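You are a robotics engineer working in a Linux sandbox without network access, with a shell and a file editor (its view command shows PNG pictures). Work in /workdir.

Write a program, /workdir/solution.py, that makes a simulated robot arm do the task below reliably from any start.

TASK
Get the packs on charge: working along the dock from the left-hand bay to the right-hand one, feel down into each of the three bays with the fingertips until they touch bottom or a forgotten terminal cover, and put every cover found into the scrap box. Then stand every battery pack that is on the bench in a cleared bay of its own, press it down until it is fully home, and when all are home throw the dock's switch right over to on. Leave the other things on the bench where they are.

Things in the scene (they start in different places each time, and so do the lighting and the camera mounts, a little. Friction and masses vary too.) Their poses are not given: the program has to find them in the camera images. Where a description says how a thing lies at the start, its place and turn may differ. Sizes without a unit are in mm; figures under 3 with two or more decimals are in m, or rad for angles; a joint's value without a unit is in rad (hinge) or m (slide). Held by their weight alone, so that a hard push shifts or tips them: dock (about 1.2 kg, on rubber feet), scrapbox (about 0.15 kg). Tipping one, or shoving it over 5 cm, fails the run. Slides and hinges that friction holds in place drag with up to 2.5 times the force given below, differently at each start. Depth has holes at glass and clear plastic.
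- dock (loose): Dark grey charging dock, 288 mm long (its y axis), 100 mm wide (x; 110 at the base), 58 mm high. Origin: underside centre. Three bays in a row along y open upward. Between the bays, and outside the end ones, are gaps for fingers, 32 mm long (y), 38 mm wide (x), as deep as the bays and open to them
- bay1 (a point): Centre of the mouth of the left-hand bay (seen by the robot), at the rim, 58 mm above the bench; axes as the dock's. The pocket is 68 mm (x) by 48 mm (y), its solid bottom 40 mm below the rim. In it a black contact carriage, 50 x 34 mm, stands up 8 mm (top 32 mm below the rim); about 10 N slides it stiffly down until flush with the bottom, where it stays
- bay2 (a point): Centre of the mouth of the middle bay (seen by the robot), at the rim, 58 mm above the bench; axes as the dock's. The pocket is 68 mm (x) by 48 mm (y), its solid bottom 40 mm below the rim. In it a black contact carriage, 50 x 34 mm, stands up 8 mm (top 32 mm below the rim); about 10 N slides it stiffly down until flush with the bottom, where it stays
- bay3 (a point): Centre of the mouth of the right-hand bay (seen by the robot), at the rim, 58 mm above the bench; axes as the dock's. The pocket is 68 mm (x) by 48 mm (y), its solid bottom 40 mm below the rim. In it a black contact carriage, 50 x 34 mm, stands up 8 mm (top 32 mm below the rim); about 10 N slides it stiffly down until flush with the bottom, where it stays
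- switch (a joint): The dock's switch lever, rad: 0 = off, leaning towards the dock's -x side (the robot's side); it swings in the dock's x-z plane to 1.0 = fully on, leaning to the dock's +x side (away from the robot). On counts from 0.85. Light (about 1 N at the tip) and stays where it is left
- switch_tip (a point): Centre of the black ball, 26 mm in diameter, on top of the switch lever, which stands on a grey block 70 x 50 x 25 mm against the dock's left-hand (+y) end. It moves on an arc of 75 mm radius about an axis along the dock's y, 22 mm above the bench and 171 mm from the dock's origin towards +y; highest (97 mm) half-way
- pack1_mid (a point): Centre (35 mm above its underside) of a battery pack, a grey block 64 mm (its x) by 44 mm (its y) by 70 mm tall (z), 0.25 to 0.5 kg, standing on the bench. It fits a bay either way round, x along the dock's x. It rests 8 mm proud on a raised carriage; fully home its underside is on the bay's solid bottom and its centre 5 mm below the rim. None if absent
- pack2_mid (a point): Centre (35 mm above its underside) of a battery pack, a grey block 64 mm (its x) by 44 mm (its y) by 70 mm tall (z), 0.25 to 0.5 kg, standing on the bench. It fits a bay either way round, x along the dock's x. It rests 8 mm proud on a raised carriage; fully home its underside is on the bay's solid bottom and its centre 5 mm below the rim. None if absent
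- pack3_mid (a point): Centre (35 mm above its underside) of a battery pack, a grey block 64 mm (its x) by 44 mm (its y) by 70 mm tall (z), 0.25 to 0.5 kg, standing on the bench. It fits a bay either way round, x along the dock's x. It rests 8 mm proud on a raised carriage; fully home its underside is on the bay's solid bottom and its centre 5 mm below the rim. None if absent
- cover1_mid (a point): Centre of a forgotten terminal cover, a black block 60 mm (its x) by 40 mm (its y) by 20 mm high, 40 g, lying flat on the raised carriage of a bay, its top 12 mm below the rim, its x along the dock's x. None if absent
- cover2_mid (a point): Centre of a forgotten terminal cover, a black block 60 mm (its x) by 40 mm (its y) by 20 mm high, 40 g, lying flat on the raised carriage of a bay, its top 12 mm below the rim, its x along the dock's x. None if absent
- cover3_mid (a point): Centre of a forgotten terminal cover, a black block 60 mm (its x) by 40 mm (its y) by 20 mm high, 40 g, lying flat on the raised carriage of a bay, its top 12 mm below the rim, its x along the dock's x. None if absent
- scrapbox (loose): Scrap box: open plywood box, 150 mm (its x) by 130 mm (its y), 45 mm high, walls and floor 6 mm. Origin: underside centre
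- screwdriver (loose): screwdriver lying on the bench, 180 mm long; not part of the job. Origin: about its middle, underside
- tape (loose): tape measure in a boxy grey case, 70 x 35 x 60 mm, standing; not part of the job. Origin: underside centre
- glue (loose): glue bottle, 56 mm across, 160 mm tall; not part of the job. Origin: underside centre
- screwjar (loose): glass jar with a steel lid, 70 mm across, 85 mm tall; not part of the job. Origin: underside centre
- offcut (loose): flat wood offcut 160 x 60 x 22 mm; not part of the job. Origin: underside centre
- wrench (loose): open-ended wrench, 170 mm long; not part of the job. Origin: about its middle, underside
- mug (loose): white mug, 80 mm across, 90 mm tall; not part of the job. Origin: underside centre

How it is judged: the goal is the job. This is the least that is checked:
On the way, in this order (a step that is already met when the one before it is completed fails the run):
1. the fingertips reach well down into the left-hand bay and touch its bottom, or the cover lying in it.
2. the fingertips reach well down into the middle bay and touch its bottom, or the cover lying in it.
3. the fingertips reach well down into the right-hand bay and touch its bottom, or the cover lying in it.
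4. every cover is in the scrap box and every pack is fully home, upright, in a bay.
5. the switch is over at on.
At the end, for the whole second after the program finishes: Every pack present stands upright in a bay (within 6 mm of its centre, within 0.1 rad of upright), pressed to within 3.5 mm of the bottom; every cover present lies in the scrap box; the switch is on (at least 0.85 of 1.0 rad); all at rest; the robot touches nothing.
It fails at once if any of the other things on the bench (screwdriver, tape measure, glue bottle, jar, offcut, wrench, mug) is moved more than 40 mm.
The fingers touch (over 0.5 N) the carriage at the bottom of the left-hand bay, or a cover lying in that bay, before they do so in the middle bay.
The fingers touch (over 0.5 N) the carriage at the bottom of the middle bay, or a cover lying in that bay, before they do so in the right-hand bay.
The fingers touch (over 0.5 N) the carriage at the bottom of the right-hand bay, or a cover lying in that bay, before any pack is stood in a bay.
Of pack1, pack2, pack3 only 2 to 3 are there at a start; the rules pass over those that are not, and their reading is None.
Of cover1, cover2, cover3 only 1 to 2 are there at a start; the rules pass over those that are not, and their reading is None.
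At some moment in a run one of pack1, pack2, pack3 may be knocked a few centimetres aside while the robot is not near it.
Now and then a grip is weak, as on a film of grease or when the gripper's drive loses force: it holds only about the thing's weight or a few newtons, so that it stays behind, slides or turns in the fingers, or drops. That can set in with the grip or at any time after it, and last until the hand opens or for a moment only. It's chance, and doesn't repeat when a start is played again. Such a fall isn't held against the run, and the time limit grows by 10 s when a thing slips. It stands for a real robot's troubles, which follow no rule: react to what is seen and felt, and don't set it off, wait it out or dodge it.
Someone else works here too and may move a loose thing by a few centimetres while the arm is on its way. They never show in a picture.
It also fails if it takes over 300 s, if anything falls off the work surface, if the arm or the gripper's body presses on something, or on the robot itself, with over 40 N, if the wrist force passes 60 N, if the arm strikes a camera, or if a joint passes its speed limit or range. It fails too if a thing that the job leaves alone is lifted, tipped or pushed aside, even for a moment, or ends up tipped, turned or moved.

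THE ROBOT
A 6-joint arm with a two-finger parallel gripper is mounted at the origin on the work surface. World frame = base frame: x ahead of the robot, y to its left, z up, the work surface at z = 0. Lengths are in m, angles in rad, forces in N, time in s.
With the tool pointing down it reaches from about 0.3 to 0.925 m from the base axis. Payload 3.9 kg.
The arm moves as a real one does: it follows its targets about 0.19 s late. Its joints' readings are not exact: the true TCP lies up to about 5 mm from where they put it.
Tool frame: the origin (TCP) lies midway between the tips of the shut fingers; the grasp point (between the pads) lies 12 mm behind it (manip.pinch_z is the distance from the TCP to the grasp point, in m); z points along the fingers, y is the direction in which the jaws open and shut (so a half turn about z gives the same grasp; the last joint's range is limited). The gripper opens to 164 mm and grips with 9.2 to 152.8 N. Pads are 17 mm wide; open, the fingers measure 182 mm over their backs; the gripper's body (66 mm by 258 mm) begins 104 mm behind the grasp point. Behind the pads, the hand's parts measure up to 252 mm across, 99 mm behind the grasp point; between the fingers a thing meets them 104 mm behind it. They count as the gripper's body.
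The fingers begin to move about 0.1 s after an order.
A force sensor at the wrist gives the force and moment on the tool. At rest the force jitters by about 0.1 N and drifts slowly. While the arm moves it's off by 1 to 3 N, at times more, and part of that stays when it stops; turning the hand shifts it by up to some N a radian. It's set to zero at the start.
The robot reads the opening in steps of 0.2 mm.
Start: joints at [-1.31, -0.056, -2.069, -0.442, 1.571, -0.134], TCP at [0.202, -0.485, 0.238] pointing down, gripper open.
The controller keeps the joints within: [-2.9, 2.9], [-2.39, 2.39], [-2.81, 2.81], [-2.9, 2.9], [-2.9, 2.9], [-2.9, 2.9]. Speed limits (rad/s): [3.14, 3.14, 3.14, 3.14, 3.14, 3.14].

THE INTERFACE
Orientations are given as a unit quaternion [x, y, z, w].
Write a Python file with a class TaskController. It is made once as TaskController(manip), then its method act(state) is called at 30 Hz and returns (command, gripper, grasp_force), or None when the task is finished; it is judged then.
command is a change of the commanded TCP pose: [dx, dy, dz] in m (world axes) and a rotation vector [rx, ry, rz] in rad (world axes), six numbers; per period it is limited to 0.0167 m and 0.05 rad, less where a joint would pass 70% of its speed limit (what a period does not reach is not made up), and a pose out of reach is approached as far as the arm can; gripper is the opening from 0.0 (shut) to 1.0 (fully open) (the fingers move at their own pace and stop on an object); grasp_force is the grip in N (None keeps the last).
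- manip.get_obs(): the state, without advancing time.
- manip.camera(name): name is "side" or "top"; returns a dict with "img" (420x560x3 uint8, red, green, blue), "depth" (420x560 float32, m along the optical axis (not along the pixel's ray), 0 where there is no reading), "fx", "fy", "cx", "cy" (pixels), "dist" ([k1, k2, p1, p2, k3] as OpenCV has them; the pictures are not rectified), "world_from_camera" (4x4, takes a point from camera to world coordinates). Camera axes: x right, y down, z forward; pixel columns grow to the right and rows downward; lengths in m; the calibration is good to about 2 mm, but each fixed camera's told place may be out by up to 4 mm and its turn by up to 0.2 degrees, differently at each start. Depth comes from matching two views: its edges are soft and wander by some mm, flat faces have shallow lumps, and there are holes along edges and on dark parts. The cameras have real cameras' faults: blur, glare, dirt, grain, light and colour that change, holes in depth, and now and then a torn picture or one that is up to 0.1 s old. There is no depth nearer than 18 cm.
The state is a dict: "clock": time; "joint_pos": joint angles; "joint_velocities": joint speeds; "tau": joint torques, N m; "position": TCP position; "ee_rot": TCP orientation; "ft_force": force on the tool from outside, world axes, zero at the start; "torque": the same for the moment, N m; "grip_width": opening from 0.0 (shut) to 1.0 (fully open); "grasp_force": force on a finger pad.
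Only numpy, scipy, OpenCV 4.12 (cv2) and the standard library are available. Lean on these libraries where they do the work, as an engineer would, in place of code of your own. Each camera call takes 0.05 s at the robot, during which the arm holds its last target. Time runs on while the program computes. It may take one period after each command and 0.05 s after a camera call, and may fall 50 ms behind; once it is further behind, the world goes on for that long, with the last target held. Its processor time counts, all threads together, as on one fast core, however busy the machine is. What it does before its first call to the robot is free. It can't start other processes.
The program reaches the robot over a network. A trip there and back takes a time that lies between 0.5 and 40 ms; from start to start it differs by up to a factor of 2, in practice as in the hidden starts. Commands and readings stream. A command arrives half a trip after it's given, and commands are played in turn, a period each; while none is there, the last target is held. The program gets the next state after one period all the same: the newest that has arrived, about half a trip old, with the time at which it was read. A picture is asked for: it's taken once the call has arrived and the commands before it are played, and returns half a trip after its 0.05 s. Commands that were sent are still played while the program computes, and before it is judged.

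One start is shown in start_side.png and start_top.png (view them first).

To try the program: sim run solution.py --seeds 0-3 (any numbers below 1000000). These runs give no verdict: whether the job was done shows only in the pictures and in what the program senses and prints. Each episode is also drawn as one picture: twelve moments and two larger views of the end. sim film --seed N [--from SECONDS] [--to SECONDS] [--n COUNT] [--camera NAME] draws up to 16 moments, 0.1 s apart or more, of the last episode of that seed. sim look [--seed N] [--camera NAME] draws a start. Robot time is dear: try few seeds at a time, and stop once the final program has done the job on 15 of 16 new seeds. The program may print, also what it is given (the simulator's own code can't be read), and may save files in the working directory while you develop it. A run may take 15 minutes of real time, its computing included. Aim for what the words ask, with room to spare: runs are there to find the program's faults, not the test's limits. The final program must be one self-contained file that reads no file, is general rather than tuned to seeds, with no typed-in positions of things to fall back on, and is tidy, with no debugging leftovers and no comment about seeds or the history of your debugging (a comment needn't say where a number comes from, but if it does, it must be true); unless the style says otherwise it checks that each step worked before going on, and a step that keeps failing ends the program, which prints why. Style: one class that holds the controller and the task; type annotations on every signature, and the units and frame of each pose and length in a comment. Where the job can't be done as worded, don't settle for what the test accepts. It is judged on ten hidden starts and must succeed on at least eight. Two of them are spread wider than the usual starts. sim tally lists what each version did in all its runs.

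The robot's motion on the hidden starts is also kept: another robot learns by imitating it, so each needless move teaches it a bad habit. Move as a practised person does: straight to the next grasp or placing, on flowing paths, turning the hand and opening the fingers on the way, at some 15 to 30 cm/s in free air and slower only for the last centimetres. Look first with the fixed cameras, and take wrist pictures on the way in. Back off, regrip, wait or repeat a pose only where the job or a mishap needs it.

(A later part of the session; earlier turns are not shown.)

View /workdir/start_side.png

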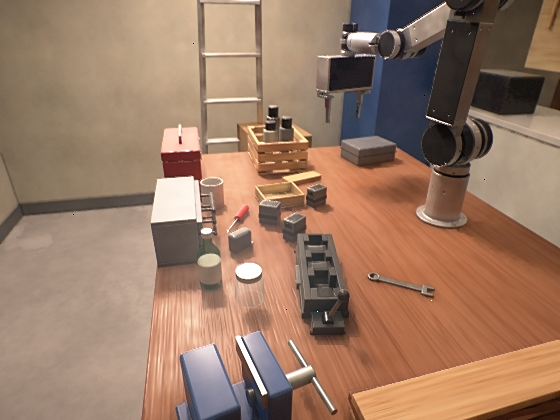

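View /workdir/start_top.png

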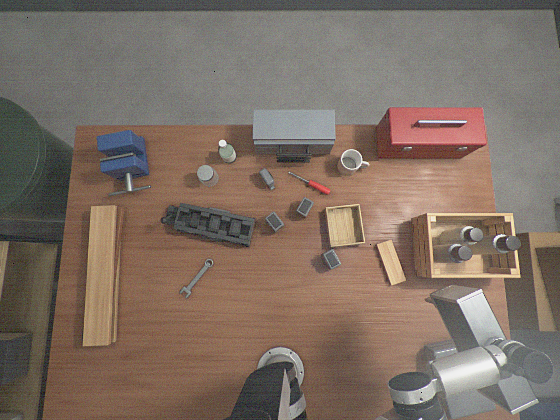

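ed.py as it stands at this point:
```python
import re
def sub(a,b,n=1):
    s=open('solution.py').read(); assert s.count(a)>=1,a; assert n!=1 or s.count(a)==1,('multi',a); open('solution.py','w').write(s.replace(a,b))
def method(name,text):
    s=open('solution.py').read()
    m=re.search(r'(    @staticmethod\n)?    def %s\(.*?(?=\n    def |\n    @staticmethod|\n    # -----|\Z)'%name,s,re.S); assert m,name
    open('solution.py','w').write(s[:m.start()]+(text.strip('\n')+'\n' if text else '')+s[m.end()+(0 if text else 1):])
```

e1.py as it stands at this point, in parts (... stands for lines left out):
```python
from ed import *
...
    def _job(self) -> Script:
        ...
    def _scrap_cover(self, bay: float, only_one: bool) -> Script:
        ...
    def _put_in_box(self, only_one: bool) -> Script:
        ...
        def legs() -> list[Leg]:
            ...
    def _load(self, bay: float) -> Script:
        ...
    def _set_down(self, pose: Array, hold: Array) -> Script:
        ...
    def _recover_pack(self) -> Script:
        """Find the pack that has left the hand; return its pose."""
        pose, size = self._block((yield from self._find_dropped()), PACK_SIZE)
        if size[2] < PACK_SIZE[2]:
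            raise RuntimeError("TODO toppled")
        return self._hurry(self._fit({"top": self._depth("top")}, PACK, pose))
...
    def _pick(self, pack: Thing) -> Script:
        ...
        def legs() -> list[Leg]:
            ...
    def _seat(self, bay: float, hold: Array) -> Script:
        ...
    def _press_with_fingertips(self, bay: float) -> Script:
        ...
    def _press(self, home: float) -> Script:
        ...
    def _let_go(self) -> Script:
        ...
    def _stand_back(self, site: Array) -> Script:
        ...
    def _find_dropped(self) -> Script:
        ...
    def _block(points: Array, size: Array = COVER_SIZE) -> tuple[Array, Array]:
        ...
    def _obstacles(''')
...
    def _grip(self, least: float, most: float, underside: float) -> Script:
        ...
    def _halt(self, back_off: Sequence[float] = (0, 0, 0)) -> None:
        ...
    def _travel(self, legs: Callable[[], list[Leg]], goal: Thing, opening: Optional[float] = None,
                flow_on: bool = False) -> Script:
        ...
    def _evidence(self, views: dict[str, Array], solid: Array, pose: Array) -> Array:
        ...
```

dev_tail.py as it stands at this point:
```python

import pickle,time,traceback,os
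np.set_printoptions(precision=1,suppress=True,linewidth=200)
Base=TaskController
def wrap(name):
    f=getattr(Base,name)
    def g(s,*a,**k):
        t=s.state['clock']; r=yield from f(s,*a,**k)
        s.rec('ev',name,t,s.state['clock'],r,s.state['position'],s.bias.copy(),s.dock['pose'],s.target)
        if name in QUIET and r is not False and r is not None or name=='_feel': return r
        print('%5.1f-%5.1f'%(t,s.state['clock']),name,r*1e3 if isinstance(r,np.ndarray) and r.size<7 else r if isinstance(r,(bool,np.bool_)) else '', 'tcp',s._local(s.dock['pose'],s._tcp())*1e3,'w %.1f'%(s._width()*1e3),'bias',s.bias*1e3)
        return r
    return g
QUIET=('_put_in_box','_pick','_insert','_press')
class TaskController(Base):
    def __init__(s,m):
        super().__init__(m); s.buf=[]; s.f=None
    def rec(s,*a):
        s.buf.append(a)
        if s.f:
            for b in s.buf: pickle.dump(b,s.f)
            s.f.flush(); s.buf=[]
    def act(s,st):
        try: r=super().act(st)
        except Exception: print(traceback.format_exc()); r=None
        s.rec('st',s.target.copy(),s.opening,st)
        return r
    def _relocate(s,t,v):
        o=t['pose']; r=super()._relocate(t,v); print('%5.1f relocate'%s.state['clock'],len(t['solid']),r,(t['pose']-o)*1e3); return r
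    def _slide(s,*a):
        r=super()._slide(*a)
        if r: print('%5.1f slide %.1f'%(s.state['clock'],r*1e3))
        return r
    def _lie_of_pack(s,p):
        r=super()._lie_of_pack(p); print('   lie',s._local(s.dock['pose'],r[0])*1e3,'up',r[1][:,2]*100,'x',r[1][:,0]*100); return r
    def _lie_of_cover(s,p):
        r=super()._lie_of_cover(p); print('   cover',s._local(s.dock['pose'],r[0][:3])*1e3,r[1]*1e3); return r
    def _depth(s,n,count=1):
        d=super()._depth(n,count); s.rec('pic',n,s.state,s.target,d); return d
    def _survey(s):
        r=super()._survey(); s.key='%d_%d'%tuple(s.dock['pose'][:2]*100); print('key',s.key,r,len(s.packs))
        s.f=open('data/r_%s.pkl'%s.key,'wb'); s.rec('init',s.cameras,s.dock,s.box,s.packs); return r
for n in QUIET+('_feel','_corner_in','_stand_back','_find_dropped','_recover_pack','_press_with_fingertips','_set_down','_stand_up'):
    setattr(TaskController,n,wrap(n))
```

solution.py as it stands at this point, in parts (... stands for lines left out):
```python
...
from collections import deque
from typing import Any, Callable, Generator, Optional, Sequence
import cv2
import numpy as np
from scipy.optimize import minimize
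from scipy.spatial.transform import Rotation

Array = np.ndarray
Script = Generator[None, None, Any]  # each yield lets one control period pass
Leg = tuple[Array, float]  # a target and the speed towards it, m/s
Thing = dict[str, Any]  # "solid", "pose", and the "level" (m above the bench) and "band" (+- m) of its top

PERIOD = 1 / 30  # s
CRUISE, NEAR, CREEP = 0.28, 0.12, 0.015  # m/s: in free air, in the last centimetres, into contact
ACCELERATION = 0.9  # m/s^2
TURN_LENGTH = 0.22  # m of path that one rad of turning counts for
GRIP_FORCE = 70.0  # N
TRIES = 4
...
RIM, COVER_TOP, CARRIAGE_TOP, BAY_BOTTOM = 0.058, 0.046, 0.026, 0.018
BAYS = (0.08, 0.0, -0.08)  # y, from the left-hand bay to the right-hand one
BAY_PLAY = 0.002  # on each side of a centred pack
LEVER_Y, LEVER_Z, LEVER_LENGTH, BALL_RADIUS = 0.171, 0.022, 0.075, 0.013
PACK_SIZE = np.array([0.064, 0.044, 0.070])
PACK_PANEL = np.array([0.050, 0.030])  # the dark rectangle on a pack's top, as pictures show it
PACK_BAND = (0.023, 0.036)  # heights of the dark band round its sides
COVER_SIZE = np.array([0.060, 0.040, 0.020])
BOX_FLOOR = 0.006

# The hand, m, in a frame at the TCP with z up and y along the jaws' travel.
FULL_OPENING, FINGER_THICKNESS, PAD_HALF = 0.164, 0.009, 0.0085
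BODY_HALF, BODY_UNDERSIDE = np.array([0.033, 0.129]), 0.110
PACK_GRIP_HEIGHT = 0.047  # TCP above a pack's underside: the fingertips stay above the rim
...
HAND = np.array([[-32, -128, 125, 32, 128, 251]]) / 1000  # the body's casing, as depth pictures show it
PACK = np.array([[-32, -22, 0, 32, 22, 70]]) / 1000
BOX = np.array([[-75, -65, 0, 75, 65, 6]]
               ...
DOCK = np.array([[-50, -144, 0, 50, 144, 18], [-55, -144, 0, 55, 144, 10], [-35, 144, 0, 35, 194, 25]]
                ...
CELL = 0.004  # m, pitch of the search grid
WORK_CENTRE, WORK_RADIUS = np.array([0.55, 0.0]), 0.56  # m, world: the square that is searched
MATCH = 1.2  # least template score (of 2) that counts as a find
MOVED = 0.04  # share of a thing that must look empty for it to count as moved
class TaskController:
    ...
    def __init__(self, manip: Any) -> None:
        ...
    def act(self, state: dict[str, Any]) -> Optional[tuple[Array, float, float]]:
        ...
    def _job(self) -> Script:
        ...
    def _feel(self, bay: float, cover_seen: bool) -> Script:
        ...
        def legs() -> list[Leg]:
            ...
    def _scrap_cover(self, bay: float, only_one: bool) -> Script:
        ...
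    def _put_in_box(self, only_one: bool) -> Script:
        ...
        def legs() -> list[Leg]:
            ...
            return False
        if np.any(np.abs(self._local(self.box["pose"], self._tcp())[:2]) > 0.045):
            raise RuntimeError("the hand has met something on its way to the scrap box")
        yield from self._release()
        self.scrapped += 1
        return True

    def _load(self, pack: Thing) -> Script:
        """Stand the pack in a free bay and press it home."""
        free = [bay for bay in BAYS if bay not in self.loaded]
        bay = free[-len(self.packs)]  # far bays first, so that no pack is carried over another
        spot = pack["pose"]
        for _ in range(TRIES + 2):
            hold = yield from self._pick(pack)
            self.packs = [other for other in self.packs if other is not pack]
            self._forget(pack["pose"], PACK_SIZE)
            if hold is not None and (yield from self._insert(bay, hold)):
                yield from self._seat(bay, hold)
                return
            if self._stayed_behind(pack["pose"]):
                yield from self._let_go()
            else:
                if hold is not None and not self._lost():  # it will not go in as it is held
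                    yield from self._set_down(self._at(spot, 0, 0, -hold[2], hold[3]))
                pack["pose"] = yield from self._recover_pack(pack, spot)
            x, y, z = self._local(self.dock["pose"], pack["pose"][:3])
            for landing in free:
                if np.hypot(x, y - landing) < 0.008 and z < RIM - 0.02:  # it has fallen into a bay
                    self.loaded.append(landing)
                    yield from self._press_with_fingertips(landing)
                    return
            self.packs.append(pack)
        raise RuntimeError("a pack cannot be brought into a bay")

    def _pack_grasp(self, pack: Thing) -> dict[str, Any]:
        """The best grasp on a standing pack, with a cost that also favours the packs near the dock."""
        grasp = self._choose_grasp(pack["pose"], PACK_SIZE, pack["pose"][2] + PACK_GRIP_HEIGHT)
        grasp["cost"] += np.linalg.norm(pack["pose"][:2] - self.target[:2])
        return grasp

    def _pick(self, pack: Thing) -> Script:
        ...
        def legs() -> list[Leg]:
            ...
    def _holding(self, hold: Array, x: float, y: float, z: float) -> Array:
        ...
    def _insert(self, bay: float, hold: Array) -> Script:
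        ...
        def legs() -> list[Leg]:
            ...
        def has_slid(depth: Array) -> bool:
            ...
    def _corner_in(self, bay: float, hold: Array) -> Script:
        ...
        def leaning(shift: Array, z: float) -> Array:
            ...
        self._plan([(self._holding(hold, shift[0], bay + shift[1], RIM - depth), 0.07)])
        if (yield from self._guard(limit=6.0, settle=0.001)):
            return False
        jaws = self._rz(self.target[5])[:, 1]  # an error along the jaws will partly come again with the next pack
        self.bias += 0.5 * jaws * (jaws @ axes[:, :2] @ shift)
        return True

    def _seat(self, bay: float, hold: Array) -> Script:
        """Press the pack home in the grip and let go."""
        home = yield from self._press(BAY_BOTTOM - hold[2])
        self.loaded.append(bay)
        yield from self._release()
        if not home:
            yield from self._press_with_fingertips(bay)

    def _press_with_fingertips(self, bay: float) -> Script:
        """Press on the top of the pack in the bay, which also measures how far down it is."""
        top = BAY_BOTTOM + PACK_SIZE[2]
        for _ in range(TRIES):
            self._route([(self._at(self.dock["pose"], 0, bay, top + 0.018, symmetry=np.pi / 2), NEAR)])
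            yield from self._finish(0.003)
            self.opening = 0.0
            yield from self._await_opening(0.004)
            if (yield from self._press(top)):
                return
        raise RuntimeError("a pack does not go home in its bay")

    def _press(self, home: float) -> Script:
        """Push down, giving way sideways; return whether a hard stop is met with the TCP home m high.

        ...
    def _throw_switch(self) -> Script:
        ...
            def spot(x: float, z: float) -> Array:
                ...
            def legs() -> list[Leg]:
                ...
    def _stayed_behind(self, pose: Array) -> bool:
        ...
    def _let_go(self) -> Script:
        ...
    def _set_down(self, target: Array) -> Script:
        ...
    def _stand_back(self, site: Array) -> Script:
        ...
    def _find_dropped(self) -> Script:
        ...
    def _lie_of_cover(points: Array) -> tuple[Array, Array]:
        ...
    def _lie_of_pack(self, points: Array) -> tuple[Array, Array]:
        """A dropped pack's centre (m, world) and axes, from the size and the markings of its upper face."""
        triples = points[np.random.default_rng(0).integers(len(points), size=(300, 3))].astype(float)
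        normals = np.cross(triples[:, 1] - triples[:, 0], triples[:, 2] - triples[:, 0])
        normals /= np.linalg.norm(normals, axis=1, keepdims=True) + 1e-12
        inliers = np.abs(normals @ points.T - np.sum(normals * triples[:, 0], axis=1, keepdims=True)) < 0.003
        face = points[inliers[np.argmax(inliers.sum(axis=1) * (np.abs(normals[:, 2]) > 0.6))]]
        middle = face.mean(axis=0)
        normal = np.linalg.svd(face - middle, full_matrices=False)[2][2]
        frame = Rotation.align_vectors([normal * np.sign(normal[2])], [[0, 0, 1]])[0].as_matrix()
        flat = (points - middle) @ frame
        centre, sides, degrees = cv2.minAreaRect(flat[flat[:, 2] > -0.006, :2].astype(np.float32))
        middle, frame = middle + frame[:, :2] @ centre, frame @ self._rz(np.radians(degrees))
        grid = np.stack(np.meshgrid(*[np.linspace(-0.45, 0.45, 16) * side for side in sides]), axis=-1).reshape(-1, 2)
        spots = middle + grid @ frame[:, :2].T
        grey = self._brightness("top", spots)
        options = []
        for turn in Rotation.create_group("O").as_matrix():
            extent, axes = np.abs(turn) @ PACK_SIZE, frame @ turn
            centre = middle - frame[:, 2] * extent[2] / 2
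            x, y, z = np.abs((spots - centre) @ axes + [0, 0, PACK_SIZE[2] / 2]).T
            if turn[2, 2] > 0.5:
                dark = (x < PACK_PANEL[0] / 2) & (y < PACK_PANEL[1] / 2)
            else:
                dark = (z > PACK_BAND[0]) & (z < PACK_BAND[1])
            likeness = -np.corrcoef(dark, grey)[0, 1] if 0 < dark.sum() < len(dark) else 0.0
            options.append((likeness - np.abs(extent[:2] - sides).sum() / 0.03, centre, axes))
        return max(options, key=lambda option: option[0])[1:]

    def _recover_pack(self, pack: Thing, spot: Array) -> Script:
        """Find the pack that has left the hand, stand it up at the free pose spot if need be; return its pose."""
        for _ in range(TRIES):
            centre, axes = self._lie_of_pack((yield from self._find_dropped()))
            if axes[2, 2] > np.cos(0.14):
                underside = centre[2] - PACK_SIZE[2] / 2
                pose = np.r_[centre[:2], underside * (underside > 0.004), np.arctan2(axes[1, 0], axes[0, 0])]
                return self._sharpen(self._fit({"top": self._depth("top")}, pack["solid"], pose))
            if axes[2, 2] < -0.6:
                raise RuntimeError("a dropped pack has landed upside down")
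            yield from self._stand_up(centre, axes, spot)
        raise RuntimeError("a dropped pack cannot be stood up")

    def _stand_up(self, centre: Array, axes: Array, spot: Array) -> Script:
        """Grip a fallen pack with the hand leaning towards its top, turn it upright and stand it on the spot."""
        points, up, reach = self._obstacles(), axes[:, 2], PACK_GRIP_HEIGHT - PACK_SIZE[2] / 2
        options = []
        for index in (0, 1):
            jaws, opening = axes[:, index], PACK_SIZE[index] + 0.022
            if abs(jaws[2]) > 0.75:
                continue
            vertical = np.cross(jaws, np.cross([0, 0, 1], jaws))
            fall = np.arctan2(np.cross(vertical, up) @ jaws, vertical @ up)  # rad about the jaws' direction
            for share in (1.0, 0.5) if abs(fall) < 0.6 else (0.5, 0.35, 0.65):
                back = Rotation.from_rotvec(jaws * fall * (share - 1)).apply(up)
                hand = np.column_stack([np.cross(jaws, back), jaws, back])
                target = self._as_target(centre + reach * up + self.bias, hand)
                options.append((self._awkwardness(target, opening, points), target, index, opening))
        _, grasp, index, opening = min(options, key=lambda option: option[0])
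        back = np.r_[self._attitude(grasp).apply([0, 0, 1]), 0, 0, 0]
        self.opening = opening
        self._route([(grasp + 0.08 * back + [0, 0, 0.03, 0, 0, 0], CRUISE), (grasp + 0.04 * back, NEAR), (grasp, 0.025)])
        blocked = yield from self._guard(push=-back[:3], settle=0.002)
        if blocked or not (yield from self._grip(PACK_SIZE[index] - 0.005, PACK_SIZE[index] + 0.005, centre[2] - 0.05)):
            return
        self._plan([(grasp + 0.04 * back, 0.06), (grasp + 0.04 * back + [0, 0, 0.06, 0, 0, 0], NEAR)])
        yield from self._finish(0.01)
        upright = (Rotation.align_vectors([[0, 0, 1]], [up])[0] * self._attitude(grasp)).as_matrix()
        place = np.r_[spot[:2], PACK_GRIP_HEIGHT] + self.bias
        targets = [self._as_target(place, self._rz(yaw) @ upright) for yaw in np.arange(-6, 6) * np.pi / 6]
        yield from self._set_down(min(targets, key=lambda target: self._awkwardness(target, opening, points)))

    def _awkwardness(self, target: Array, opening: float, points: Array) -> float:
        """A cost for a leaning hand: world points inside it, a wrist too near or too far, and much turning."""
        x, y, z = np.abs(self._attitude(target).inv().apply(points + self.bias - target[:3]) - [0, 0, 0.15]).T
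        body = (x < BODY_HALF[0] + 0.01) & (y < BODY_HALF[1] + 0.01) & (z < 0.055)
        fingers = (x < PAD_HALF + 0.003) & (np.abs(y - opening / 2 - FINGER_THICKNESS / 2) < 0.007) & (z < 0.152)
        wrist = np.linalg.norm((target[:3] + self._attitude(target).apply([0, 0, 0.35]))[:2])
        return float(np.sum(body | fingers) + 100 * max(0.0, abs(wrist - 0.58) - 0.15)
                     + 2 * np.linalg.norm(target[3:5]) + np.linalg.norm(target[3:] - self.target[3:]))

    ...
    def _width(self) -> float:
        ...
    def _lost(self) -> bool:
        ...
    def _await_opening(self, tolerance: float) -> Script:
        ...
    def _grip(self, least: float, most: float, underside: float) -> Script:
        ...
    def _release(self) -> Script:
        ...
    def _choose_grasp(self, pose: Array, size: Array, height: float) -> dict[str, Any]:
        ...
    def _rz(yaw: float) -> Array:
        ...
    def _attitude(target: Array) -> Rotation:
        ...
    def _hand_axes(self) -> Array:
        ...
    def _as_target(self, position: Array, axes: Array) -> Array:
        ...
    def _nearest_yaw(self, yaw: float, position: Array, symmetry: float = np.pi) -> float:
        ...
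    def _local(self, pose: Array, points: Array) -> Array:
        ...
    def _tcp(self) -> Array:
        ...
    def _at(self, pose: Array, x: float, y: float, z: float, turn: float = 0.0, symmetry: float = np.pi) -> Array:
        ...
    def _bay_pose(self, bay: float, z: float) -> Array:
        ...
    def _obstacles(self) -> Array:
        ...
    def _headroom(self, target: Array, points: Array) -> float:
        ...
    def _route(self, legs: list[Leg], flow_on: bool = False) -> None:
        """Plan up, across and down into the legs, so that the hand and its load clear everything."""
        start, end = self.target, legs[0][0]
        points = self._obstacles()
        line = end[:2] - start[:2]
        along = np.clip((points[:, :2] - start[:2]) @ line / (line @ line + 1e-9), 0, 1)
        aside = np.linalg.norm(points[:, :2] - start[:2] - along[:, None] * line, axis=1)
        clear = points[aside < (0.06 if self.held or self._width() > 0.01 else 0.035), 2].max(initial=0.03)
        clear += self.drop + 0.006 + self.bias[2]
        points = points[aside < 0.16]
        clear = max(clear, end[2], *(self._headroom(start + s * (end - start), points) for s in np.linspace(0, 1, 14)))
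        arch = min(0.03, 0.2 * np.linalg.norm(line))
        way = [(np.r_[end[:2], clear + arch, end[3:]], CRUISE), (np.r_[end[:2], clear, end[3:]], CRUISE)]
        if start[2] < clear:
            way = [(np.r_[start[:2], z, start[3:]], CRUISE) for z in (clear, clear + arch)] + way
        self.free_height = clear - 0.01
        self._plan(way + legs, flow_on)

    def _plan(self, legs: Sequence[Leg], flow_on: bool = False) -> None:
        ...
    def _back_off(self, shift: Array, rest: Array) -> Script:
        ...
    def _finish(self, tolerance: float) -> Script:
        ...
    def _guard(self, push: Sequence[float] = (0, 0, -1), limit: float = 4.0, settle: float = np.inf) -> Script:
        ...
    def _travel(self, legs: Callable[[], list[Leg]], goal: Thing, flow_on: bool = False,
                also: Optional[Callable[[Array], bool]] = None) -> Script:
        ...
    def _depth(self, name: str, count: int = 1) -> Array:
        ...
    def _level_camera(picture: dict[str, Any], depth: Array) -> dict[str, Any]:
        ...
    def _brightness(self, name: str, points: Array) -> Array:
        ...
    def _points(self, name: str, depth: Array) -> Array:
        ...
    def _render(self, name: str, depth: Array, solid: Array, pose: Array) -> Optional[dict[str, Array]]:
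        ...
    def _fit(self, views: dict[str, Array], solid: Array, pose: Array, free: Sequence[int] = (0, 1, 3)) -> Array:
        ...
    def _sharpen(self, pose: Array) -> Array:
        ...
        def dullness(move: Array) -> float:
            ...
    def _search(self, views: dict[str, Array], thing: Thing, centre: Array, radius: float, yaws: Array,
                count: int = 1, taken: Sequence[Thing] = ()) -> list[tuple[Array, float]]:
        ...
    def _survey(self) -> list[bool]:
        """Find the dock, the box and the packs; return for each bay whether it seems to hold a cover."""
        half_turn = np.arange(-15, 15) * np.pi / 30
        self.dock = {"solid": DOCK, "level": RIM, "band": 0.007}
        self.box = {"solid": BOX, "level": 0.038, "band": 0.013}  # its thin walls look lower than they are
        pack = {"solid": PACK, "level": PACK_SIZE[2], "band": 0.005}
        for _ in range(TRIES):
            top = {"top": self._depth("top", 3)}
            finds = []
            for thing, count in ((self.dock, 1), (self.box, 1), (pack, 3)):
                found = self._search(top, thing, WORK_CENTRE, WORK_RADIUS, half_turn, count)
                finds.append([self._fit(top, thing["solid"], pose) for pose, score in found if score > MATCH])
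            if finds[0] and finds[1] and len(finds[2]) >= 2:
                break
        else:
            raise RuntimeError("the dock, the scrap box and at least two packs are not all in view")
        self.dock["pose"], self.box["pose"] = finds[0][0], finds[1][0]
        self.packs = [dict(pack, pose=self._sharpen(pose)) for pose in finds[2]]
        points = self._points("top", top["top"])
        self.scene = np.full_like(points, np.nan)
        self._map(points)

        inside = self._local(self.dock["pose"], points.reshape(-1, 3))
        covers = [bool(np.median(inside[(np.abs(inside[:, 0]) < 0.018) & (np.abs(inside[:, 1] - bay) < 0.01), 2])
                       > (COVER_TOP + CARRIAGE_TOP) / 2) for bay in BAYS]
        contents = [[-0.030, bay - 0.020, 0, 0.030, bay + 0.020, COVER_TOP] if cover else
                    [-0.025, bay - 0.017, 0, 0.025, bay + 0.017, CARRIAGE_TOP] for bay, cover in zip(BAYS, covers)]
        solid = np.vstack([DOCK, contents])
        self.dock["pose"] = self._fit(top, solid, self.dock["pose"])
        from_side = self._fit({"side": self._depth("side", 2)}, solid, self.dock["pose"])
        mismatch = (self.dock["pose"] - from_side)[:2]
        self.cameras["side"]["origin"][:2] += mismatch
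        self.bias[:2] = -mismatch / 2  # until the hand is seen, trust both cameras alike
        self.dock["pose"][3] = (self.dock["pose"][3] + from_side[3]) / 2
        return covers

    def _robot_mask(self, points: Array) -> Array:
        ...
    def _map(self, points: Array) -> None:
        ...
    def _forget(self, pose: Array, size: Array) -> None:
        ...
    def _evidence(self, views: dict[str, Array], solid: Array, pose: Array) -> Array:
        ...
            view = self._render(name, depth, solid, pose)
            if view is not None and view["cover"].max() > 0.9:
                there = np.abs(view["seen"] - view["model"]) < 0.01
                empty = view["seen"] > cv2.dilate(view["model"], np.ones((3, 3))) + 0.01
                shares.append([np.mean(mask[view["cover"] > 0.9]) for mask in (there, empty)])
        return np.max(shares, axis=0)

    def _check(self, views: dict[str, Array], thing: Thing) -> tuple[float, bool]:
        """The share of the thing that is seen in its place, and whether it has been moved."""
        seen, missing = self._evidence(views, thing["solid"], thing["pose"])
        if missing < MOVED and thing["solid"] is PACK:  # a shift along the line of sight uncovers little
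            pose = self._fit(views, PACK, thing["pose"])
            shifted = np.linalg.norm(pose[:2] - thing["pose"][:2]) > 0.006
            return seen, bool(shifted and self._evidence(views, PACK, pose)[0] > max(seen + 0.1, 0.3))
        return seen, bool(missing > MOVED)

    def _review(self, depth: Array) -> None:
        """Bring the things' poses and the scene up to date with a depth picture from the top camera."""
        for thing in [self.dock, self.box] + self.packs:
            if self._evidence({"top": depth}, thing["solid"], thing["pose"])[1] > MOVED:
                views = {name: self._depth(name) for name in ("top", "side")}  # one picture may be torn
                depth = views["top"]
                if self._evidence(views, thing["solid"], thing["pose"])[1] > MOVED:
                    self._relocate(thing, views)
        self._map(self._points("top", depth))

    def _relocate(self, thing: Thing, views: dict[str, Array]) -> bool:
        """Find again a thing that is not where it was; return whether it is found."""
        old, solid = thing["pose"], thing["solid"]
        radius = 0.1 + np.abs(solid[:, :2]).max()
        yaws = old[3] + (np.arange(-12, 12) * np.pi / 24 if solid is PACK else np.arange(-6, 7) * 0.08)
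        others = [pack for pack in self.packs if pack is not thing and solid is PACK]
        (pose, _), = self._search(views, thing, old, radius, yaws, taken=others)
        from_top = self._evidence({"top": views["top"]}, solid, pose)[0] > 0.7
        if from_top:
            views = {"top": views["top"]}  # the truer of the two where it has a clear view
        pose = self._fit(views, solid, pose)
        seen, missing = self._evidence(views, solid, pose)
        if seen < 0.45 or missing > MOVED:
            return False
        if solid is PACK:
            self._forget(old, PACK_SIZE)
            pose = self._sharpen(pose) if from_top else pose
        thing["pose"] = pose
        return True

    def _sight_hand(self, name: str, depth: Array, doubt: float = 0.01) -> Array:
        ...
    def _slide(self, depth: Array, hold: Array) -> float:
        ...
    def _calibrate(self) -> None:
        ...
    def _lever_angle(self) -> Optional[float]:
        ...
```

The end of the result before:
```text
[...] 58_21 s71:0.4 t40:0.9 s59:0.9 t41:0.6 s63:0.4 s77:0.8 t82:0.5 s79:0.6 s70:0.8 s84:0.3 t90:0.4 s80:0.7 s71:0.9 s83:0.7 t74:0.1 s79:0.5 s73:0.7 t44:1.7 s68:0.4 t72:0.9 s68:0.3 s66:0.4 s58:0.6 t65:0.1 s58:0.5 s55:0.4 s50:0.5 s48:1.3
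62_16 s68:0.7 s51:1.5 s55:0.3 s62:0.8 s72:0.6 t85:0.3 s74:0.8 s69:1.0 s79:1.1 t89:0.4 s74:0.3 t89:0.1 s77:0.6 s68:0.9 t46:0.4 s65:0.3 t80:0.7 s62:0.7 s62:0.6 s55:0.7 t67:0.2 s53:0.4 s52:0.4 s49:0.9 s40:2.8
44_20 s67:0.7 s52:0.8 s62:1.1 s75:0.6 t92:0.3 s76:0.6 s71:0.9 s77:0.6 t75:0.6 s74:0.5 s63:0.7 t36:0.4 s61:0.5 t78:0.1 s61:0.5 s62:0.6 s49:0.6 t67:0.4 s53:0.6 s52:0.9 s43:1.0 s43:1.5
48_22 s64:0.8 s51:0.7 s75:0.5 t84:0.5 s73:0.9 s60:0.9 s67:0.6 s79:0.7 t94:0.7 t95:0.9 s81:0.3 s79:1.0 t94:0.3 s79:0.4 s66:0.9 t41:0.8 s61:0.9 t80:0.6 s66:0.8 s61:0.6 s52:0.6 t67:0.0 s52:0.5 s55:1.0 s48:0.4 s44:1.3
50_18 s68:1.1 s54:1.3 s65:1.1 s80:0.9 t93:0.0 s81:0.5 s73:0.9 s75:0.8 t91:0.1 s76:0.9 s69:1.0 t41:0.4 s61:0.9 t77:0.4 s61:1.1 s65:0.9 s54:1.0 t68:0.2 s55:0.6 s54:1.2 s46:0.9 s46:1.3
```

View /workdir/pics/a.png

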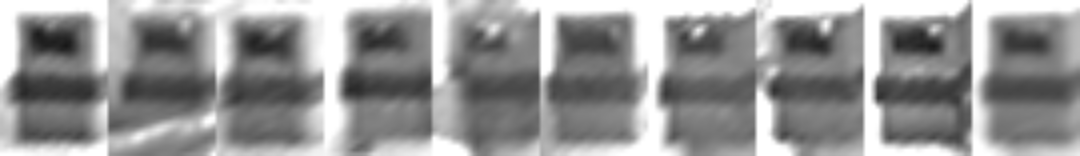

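```bash
cd /workdir; cat > e5.py <<'E'
from ed import *
sub("COVER_SIZE = np","PACK_LABEL = (0.048, 0.059, 0.012)  # heights and half width of the dark label on each end\nCOVER_SIZE = np")
sub('''                dark = (z > PACK_BAND[0]) & (z < PACK_BAND[1])
''','''                label = (z > PACK_LABEL[0]) & (z < PACK_LABEL[1]) & (y < PACK_LABEL[2])
                dark = (z > PACK_BAND[0]) & (z < PACK_BAND[1]) | label
''')
sub('''            options.append((likeness - np.abs(extent[:2] - sides).sum() / 0.03, centre, axes))''','''            sunk = max(0.0, extent[2] / 2 - centre[2] - 0.002)  # m into the bench
            options.append((likeness - np.abs(extent[:2] - sides).sum() / 0.04 - sunk / 0.006, centre, axes))''')
sub("else (0.5, 0.35, 0.65):","else (0.5, 0.35, 0.2, 0.65):")
sub("100 * max(0.0, abs(wrist - 0.58) - 0.15)","3000 * max(0.0, abs(wrist - 0.57) - 0.23)")
sub('''self.opening = opening
        self._route([(grasp + 0.08''','''self.opening = opening
        self._route([(grasp + 0.08''')
sub('''Thing = dict[str, Any]  # "solid", "pose", and the "level" (m above the bench) and "band" (+- m) of its top''',
'''# "solid", "pose", the "level" of its top (m above the bench, give or take "band"), and the "slack" (m) of a refit
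Thing = dict[str, Any]''')
sub('"level": RIM, "band": 0.007}','"level": RIM, "band": 0.007, "slack": 0.003}')
sub('"band": 0.013}  # its thin walls look lower than they are','"band": 0.013, "slack": 0.008}  # thin walls look lower')
sub('"band": 0.005}','"band": 0.005, "slack": 0.006}')
method('_check','''
    def _check(self, views: dict[str, Array], thing: Thing) -> tuple[float, bool]:
        """The share of the thing that is seen in its place, and whether it has been moved."""
        seen, missing = self._evidence(views, thing["solid"], thing["pose"])
        if missing > MOVED or seen < 0.1:
            return seen, bool(missing > MOVED)
        pose = self._fit(views, thing["solid"], thing["pose"])  # a small shift uncovers little
        shifted = np.linalg.norm(pose[:2] - thing["pose"][:2]) > thing["slack"]
        return seen, bool(shifted and self._evidence(views, thing["solid"], pose)[0] > max(seen, 0.5))
''')
sub('''            if self._evidence({"top": depth}, thing["solid"], thing["pose"])[1] > MOVED:
''','''            if self._check({"top": depth}, thing)[1]:
''')
sub('''                if self._evidence(views, thing["solid"], thing["pose"])[1] > MOVED:
''','''                if self._check(views, thing)[1]:
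''')
sub('''        from_top = self._evidence({"top": views["top"]}, solid, pose)[0] > 0.7
''','''        from_top = self._evidence({"top": views["top"]}, solid, pose)[0] > 0.6
''')
method('_load','''
    def _load(self, pack: Thing) -> Script:
        """Stand the pack in a free bay and press it home."""
        free = [bay for bay in BAYS if bay not in self.loaded]
        bay = free[-len(self.packs)]  # far bays first, so that no pack is carried over another
        spot = pack["pose"]
        for _ in range(TRIES + 2):
            x, y, z = self._local(self.dock["pose"], pack["pose"][:3])
            fallen_in = [other for other in free if np.hypot(x, y - other) < 0.008 and z < RIM - 0.02]
            hold = None if fallen_in else (yield from self._pick(pack))
            self.packs = [other for other in self.packs if other is not pack]
            self._forget(pack["pose"], PACK_SIZE)
            if fallen_in:
                if (yield from self._press_with_fingertips(fallen_in[0])):
                    self.loaded.append(fallen_in[0])
                    return
            elif hold is not None and (yield from self._insert(bay, hold)):
                if (yield from self._seat(bay, hold)):
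                    self.loaded.append(bay)
                    return
            elif self.held and not self._lost():  # it will not go in as it is held
                yield from self._set_down(self._at(spot, 0, 0, -hold[2], hold[3]))
            if self._stayed_behind(pack["pose"]):
                yield from self._let_go()
            else:
                pack["pose"] = yield from self._recover_pack(spot)
            self.packs.append(pack)
        raise RuntimeError("a pack cannot be brought home in a bay")
''')
method('_seat','''
    def _seat(self, bay: float, hold: Array) -> Script:
        """Press the pack down in the grip and let go; return whether it is home."""
        home = yield from self._press(BAY_BOTTOM - hold[2])
        yield from self._release()
        return home or (yield from self._press_with_fingertips(bay))
''')
method('_press_with_fingertips','''
    def _press_with_fingertips(self, bay: float) -> Script:
        """Press on the top of the pack in the bay; return whether its height shows it to be home."""
        top = BAY_BOTTOM + PACK_SIZE[2]
        self._route([(self._at(self.dock["pose"], 0, bay, top + 0.022, symmetry=np.pi / 2), NEAR)])
        yield from self._finish(0.004)
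        self.opening = 0.0
        yield from self._await_opening(0.01)
        return (yield from self._press(top))
''')
sub("def _recover_pack(self, pack: Thing, spot","def _recover_pack(self, spot")
sub('''self._depth("top")}, pack["solid"], pose))''','''self._depth("top")}, PACK, pose))''')
sub('''        if start[2] < clear:
''','''        if start[2] < clear:
''')
E
python e5.py; sed -i "s/s.rec('pic',n,s.state,s.target,d)/s.rec('pic',n,s.state,s.target,d); s.rec('grey',s.cameras[n]['grey'])/" dev_tail.py
(cat solution.py dev_tail.py; echo 'SALT=0;PR=(.02,.25);CR=(-1,-.5)'; cat inject.py) > inj.py; sim run inj.py --seeds 20-20 | grep -v drawn;  sim run inj.py --seeds 23-24 | grep -v 'drawn\|stand_back\|find_dr'; (cat solution.py dev_tail.py; echo 'SALT=1;PR=(.05,.3);CR=(.3,.6)'; cat inject.py) > inj.py; sim run inj.py --seeds 26-29 | grep -v 'drawn\|stand_back\|find_dr'
```

```text
seed 20: stopped at 63.48 s: the program stopped with an error, or used up its computing time (63.48 s, 0.51 s of it while the program computed)
  peaks (forces smoothed over 0.04 s; joint_speed as a share of its limit): {'wrist_N': 25.6, 'joint_speed': 0.46}; upsets: ['pack1 was moved 26 mm at 9.5 s']
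  printed:
    Traceback (most recent call last):
      File "/workdir/inj.py", line 1122, in act
        r=super().act(st)
      File "/workdir/inj.py", line 1096, in act
        s.rec('st',s.target.copy(),s.opening,st)
        ~~~~~^^^^^^^^^^^^^^^^^^^^^^^^^^^^^^^^^^^
      File "/workdir/inj.py", line 1091, in rec
        for b in s.buf: pickle.dump(b,s.f)
                        ~~~~~~~~~~~^^^^^^^
    OSError: [Errno 27] File too large
    key 47_17 [False, True, True] 3
     11.8 relocate 1 True [-21.1  15.5   0.   -5.1]
     24.4 INJECT pack
     22.7- 24.7 _insert False tcp [-22.5 -22.2 148.4] w 39.2 bias [ 1.3 -0.8  2.8]
     25.2- 27.1 _stand_back  tcp [ -12.6 -281.4  162.2] w 67.6 bias [ 1.3 -0.8  2.8]
     24.7- 27.1 _find_dropped  tcp [ -12.6 -281.4  162.2] w 67.6 bias [ 1.3 -0.8  2.8]
       lie [  0.2 -81.5  75.2] up [ 70.8 -34.4  61.7] x [-68.1 -10.1  72.5]
     32.4- 36.9 _set_down  tcp [-103.  -378.4   37.1] w 52.8 bias [ 1.3 -0.8  2.8]
     27.1- 36.9 _stand_up  tcp [-103.  -378.4   37.1] w 52.8 bias [ 1.3 -0.8  2.8]
     36.9- 39.2 _stand_back  tcp [ -48.3 -152.2  162.4] w 60.9 bias [ 1.3 -0.8  2.8]
     36.9- 39.2 _find_dropped  tcp [ -48.3 -152.2  162.4] w 60.9 bias [ 1.3 -0.8  2.8]
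       lie [-108.8 -370.    32.1] up [ 84.  -54.2   0.5] x [ 3.1  5.8 99.8]
     44.6- 48.4 _set_down  tcp [-102.5 -378.5   36.1] w 52.2 bias [ 1.3 -0.8  2.8]
     39.2- 48.4 _stand_up  tcp [-102.5 -378.5   36.1] w 52.2 bias [ 1.3 -0.8  2.8]
     48.4- 50.9 _stand_back  tcp [ -47.9 -152.   162.5] w 60.2 bias [ 1.3 -0.8  2.8]
     48.4- 50.9 _find_dropped  tcp [ -47.9 -152.   162.5] w 60.2 bias [ 1.3 -0.8  2.8]
       lie [ -79.5 -392.6   33.9] up [-2.3 -2.8 99.9] x [-72.2  69.2   0.3]
     24.7- 50.9 _recover_pack [ 399.4 -223.7    0.  2423.9] tcp [ -47.9 -152.   162.5] w 60.2 bias [ 1.3 -0.8  2.8]
    Traceback (most recent call last):
      File "/workdir/inj.py", line 1094, in act
        try: r=super().act(st)
               ~~~~~~~~~~~^^^^
      File "/workdir/inj.py", line 99, in act
        next(self.script)
        ~~~~^^^^^^^^^^^^^
      File "/workdir/inj.py", line 125, in _job
        yield from self._load(min(self.packs, key=lambda pack: self._pack_grasp(pack)["cost"]))
      File "/workdir/inj.py", line 211, in _load
        elif hold is not None and (yield from self._insert(bay, hold)):
                                   ^^^^^^^^^^^^^^^^^^^^^^^^^^^^^^^^^^
      File "/workdir/inj.py", line 1078, in g
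        t=s.state['clock']; r=yield from f(s,*a,**k)
                              ^^^^^^^^^^^^^^^^^^^^^^
      File "/workdir/inj.py", line 271, in _insert
        yield from self._travel(legs, self.dock, flow_on=True, also=has_slid)
      File "/workdir/inj.py", line 763, in _travel
        depth = self._depth("side")
      File "/workdir/inj.py", line 1109, in _depth
        d=super()._depth(n,count); s.rec('pic',n,s.state,s.target,d); s.rec('grey',s.cameras[n]['grey']); return d
                                                                      ~~~~~^^^^^^^^^^^^^^^^^^^^^^^^^^^^^
      File "/workdir/inj.py", line 1091, in rec
        for b in s.buf: pickle.dump(b,s.f)
                        ~~~~~~~~~~~^^^^^^^
    OSError: [Errno 27] File too large
    
    Exception ignored in: <_io.BufferedWriter name='data/r_47_17.pkl'>
    OSError: [Errno 27] File too large
1 run
seed 23: stopped at 51.35 s: the program stopped with an error, or used up its computing time (51.35 s, 0.48 s of it while the program computed)
  peaks (forces smoothed over 0.04 s; joint_speed as a share of its limit): {'wrist_N': 26.71, 'joint_speed': 0.51}; upsets: ['pack1 was moved 27 mm at 2.2 s', 'pack3 knocked at 36.3 s']
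  printed:
    Traceback (most recent call last):
      File "/workdir/inj.py", line 1122, in act
        r=super().act(st)
      File "/workdir/inj.py", line 1096, in act
        s.rec('st',s.target.copy(),s.opening,st)
        ~~~~~^^^^^^^^^^^^^^^^^^^^^^^^^^^^^^^^^^^
      File "/workdir/inj.py", line 1091, in rec
        for b in s.buf: pickle.dump(b,s.f)
                        ~~~~~~~~~~~^^^^^^^
    OSError: [Errno 27] File too large
    key 45_26 [False, False, True] 3
      5.2 relocate 1 True [21.3 16.6  0.  12.2]
     18.3 INJECT pack
     15.8- 18.5 _insert False tcp [ -2.1  68.9 144.4] w 46.1 bias [0.1 2.9 3. ]
     18.5- 18.6 _set_down  tcp [ -2.7  70.4 141.1] w 38.1 bias [0.1 2.9 3. ]
       lie [  4.7 125.   79.7] up [-2.4 99.9  3.9] x [100.    2.3   1.6]
     32.5 relocate 15 True [-0.2  4.8  0.  -1.9]
     27.1- 32.7 _set_down  tcp [  22.9 -456.2   44.6] w 74.3 bias [0.1 2.9 3. ]
     20.8- 32.7 _stand_up  tcp [  22.9 -456.2   44.6] w 74.3 bias [0.1 2.9 3. ]
       lie [  19.4 -454.7   34.8] up [ 3.1  2.4 99.9] x [-89.7  44.1   1.7]
     18.6- 35.3 _recover_pack [ 395.3 -176.     0.  2619.2] tcp [  17.6 -220.8  162.6] w 82.4 bias [0.1 2.9 3. ]
     38.0 relocate 1 True [ -32.4  -52.5    0.  -142.7]
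    Traceback (most recent call last):
      File "/workdir/inj.py", line 1094, in act
        try: r=super().act(st)
               ~~~~~~~~~~~^^^^
      File "/workdir/inj.py", line 99, in act
        next(self.script)
        ~~~~^^^^^^^^^^^^^
      File "/workdir/inj.py", line 125, in _job
        yield from self._load(min(self.packs, key=lambda pack: self._pack_grasp(pack)["cost"]))
      File "/workdir/inj.py", line 212, in _load
        if (yield from self._seat(bay, hold)):
            ^^^^^^^^^^^^^^^^^^^^^^^^^^^^^^^^
      File "/workdir/inj.py", line 314, in _seat
        yield from self._release()
      File "/workdir/inj.py", line 557, in _release
        self._review(self._depth("top"))
                     ~~~~~~~~~~~^^^^^^^
      File "/workdir/inj.py", line 1109, in _depth
        d=super()._depth(n,count); s.rec('pic',n,s.state,s.target,d); s.rec('grey',s.cameras[n]['grey']); return d
                                   ~~~~~^^^^^^^^^^^^^^^^^^^^^^^^^^^^
      File "/workdir/inj.py", line 1091, in rec
        for b in s.buf: pickle.dump(b,s.f)
                        ~~~~~~~~~~~^^^^^^^
    OSError: [Errno 27] File too large
    
    Exception ignored in: <_io.BufferedWriter name='data/r_45_26.pkl'>
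    OSError: [Errno 27] File too large
seed 24: ran (37.69 s, 0.49 s of it while the program computed)
  peaks (forces smoothed over 0.04 s; joint_speed as a share of its limit): {'wrist_N': 10.0, 'joint_speed': 0.33}; upsets: ['pack1 was moved 35 mm at 2.7 s', 'pack1 knocked at 32.8 s']
  printed:
    key 41_26 [False, True, True] 2
      5.2 relocate 1 True [-31.4 -14.4   0.   18. ]
     25.6 INJECT pack
     23.8- 26.0 _insert False tcp [  8.7 -34.8 154.3] w 36.9 bias [ 2.9 -3.1  2.9]
       lie [ -2.6 -78.5  79. ] up [-60.  -32.2  73.2] x [ 73.9 -57.4  35.3]
    Giving up: the held pack has met something on its way back to the bench
2 run
seed 26: stopped at 69.22 s: the program stopped with an error, or used up its computing time (69.22 s, 0.53 s of it while the program computed)
  peaks (forces smoothed over 0.04 s; joint_speed as a share of its limit): {'wrist_N': 25.34, 'joint_speed': 0.55}; upsets: ['pack1 knocked at 60.2 s']
  printed:
    Traceback (most recent call last):
      File "/workdir/inj.py", line 1122, in act
        r=super().act(st)
      File "/workdir/inj.py", line 1096, in act
        s.rec('st',s.target.copy(),s.opening,st)
        ~~~~~^^^^^^^^^^^^^^^^^^^^^^^^^^^^^^^^^^^
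      File "/workdir/inj.py", line 1091, in rec
        for b in s.buf: pickle.dump(b,s.f)
                        ~~~~~~~~~~~^^^^^^^
    OSError: [Errno 27] File too large
    key 52_14 [False, False, True] 3
     10.3 INJECT cover
      9.9- 10.7 _put_in_box False tcp [   1.2 -116.1  109.8] w 33.8 bias [5.3 0.8 2.9]
       cover [  1.8 -79.2  23.4] [60. 20. 40.]
     23.5 INJECT pack
     21.7- 23.9 _insert False tcp [-15.7   3.3 158.4] w 38.1 bias [5.3 0.8 2.9]
       lie [ 1.2  1.7 79.5] up [72.5 37.4 57.8] x [-68.7  45.3  56.8]
     32.0- 36.4 _set_down  tcp [-107.6 -370.7   44.4] w 52.2 bias [5.3 0.8 2.9]
     26.2- 36.4 _stand_up  tcp [-107.6 -370.7   44.4] w 52.2 bias [5.3 0.8 2.9]
       lie [-114.6 -366.1   31.5] up [98.3 18.2  0.7] x [   1.1   -2.1 -100. ]
     44.1- 47.9 _set_down  tcp [-106.4 -370.7   46.6] w 50.8 bias [5.3 0.8 2.9]
     38.8- 47.9 _stand_up  tcp [-106.4 -370.7   46.6] w 50.8 bias [5.3 0.8 2.9]
       lie [-103.5 -366.4   35.1] up [-7.5  1.1 99.7] x [-77.8 -62.6  -5.2]
     23.9- 50.4 _recover_pack [  455.1  -230.4     0.  -2443.1] tcp [ -26.4 -105.9  162.1] w 58.9 bias [5.3 0.8 2.9]
    Traceback (most recent call last):
      File "/workdir/inj.py", line 1094, in act
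        try: r=super().act(st)
               ~~~~~~~~~~~^^^^
      File "/workdir/inj.py", line 99, in act
        next(self.script)
        ~~~~^^^^^^^^^^^^^
      File "/workdir/inj.py", line 125, in _job
        yield from self._load(min(self.packs, key=lambda pack: self._pack_grasp(pack)["cost"]))
      File "/workdir/inj.py", line 211, in _load
        elif hold is not None and (yield from self._insert(bay, hold)):
                                   ^^^^^^^^^^^^^^^^^^^^^^^^^^^^^^^^^^
      File "/workdir/inj.py", line 1078, in g
        t=s.state['clock']; r=yield from f(s,*a,**k)
                              ^^^^^^^^^^^^^^^^^^^^^^
      File "/workdir/inj.py", line 271, in _insert
        yield from self._travel(legs, self.dock, flow_on=True, also=has_slid)
      File "/workdir/inj.py", line 763, in _travel
        depth = self._depth("side")
      File "/workdir/inj.py", line 1109, in _depth
        d=super()._depth(n,count); s.rec('pic',n,s.state,s.target,d); s.rec('grey',s.cameras[n]['grey']); return d
                                                                      ~~~~~^^^^^^^^^^^^^^^^^^^^^^^^^^^^^
      File "/workdir/inj.py", line 1091, in rec
        for b in s.buf: pickle.dump(b,s.f)
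                        ~~~~~~~~~~~^^^^^^^
    OSError: [Errno 27] File too large
    
    Exception ignored in: <_io.BufferedWriter name='data/r_52_14.pkl'>
    OSError: [Errno 27] File too large
seed 27: ran (63.42 s, 0.55 s of it while the program computed)
  peaks (forces smoothed over 0.04 s; joint_speed as a share of its limit): {'wrist_N': 19.31, 'joint_speed': 0.7}; upsets: ['pack1 was moved 32 mm at 2.7 s']
  printed:
    key 47_24 [True, True, False] 2
      5.0 relocate 1 True [-27.2  16.8   0.  193.2]
      8.5 INJECT cover
      6.9-  8.8 _put_in_box False tcp [  92.3 -267.   117.5] w 33.8 bias [-1.2 -0.4  2.8]
       cover [  87.5 -323.1    0. ] [60. 40. 20.]
     34.6 INJECT pack
     33.6- 34.9 _insert False tcp [ 29.  -78.7 149.4] w 38.1 bias [-1.  -0.7  2.8]
       lie [ -3.3 -83.   82. ] up [-53.1  55.8  63.8] x [83.1 19.2 52.3]
     43.0- 46.5 _set_down  tcp [  62.8 -177.8   51.7] w 51.7 bias [-1.  -0.7  2.8]
     37.2- 46.5 _stand_up  tcp [  62.8 -177.8   51.7] w 51.7 bias [-1.  -0.7  2.8]
       lie [  68.6 -172.8   31.9] up [-90.6  42.2   4.1] x [ -1.1   7.4 -99.7]
     49.5- 52.3 _stand_up  tcp [  49.5 -169.2   56.4] w 66.1 bias [-1.  -0.7  2.8]
       lie [  66.7 -174.9   31.9] up [-90.6  42.3   2.8] x [ -3.9  -1.7 -99.9]
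     54.5- 57.1 _stand_up  tcp [  46.8 -168.6   60.4] w 66.1 bias [-1.  -0.7  2.8]
       lie [  68.2 -174.2   32.5] up [-90.6  42.4   1.1] x [  2.1   7.2 -99.7]
     59.3- 62.1 _stand_up  tcp [  48.9 -170.8   56.2] w 66.1 bias [-1.  -0.7  2.8]
    Giving up: a dropped pack cannot be stood up
seed 28: stopped at 52.94 s: the arm or the gripper's body pressed on something with over 40 N (arm forearm on table_c0) (52.94 s, 0.5 s of it while the program computed)
  peaks (forces smoothed over 0.04 s; joint_speed as a share of its limit): {'wrist_N': 9.81, 'joint_speed': 0.67}; upsets: ['pack2 knocked at 33.1 s']
  printed:
    key 46_20 [False, True, False] 3
      9.7 INJECT cover
      8.3- 10.0 _put_in_box False tcp [  10.8 -290.   119.3] w 33.8 bias [ 4.1 -2.2  2.8]
       cover [  12.6 -275.7    0.8] [60. 40. 20.]
     26.9 INJECT pack
     25.4- 27.3 _insert False tcp [  5.2  69.2 132.1] w 38.3 bias [ 4.2 -2.4  2.8]
       lie [-1.8 86.3 74.5] up [-4.2 91.8 39.3] x [99.7  6.5 -4.7]
     40.5 relocate 1 True [-31.7 -31.5   0.   -1. ]
     36.0- 40.7 _set_down  tcp [  69.7 -212.    33. ] w 75.2 bias [ 4.2 -2.4  2.8]
     29.7- 40.7 _stand_up  tcp [  69.7 -212.    33. ] w 75.2 bias [ 4.2 -2.4  2.8]
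       lie [  67.2 -225.1   20.7] up [ -1.2 100.    1.7] x [100.    1.2  -1.6]
seed 29: stopped at 74.89 s: the program stopped with an error, or used up its computing time (74.89 s, 0.55 s of it while the program computed)
  peaks (forces smoothed over 0.04 s; joint_speed as a share of its limit): {'wrist_N': 26.36, 'joint_speed': 0.41}; upsets: ['pack2 knocked at 25.2 s']
  printed:
    Traceback (most recent call last):
      File "/workdir/inj.py", line 1122, in act
        r=super().act(st)
      File "/workdir/inj.py", line 1096, in act
        s.rec('st',s.target.copy(),s.opening,st)
        ~~~~~^^^^^^^^^^^^^^^^^^^^^^^^^^^^^^^^^^^
      File "/workdir/inj.py", line 1091, in rec
        for b in s.buf: pickle.dump(b,s.f)
                        ~~~~~~~~~~~^^^^^^^
    OSError: [Errno 27] File too large
    key 53_18 [False, True, True] 2
      9.8 INJECT cover
      8.4- 10.2 _put_in_box False tcp [ 120.7 -265.5  114.7] w 34.9 bias [ 1.2 -0.6  3. ]
       cover [ 173.4 -236.6    0. ] [40. 20. 60.]
     27.8 relocate 1 True [ -2.8 -34.1   0.  -15.3]
     32.3 INJECT pack
     30.3- 32.7 _insert False tcp [  3.5 -12.  143.1] w 39.4 bias [ 1.2 -0.8  3. ]
       lie [-3.2  7.8 73.6] up [12.  82.5 55.3] x [-99.   14.4  -0.1]
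     41.6- 46.8 _set_down  tcp [  54.2 -435.3   33.5] w 71.0 bias [ 1.2 -0.8  3. ]
     35.1- 46.8 _stand_up  tcp [  54.2 -435.3   33.5] w 71.0 bias [ 1.2 -0.8  3. ]
       lie [  52.1 -443.8   22.1] up [ 4.8 99.9  2.1] x [-99.9   4.7   2.2]
     57.3- 61.0 _set_down  tcp [  54.6 -435.6   49.9] w 70.8 bias [ 1.2 -0.8  3. ]
     50.5- 61.0 _stand_up  tcp [  54.6 -435.6   49.9] w 70.8 bias [ 1.2 -0.8  3. ]
       lie [  53.6 -431.5   36.4] up [ 3.9 -0.3 99.9] x [-52.7  85.    2.3]
     32.7- 65.0 _recover_pack [ 501.9 -245.5    0.  2059.4] tcp [  47.6 -133.9  162.4] w 78.8 bias [ 1.2 -0.8  3. ]
    Traceback (most recent call last):
      File "/workdir/inj.py", line 1094, in act
        try: r=super().act(st)
               ~~~~~~~~~~~^^^^
      File "/workdir/inj.py", line 99, in act
        next(self.script)
        ~~~~^^^^^^^^^^^^^
      File "/workdir/inj.py", line 125, in _job
        yield from self._load(min(self.packs, key=lambda pack: self._pack_grasp(pack)["cost"]))
      File "/workdir/inj.py", line 204, in _load
        hold = None if fallen_in else (yield from self._pick(pack))
                                       ^^^^^^^^^^^^^^^^^^^^^^^^^^^
      File "/workdir/inj.py", line 1078, in g
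        t=s.state['clock']; r=yield from f(s,*a,**k)
                              ^^^^^^^^^^^^^^^^^^^^^^
      File "/workdir/inj.py", line 241, in _pick
        yield from self._travel(legs, pack)
      File "/workdir/inj.py", line 763, in _travel
        depth = self._depth("side")
      File "/workdir/inj.py", line 1109, in _depth
        d=super()._depth(n,count); s.rec('pic',n,s.state,s.target,d); s.rec('grey',s.cameras[n]['grey']); return d
                                                                      ~~~~~^^^^^^^^^^^^^^^^^^^^^^^^^^^^^
      File "/workdir/inj.py", line 1091, in rec
        for b in s.buf: pickle.dump(b,s.f)
                        ~~~~~~~~~~~^^^^^^^
    OSError: [Errno 27] File too large
    
    Exception ignored in: <_io.BufferedWriter name='data/r_53_18.pkl'>
    OSError: [Errno 27] File too large
4 run
```

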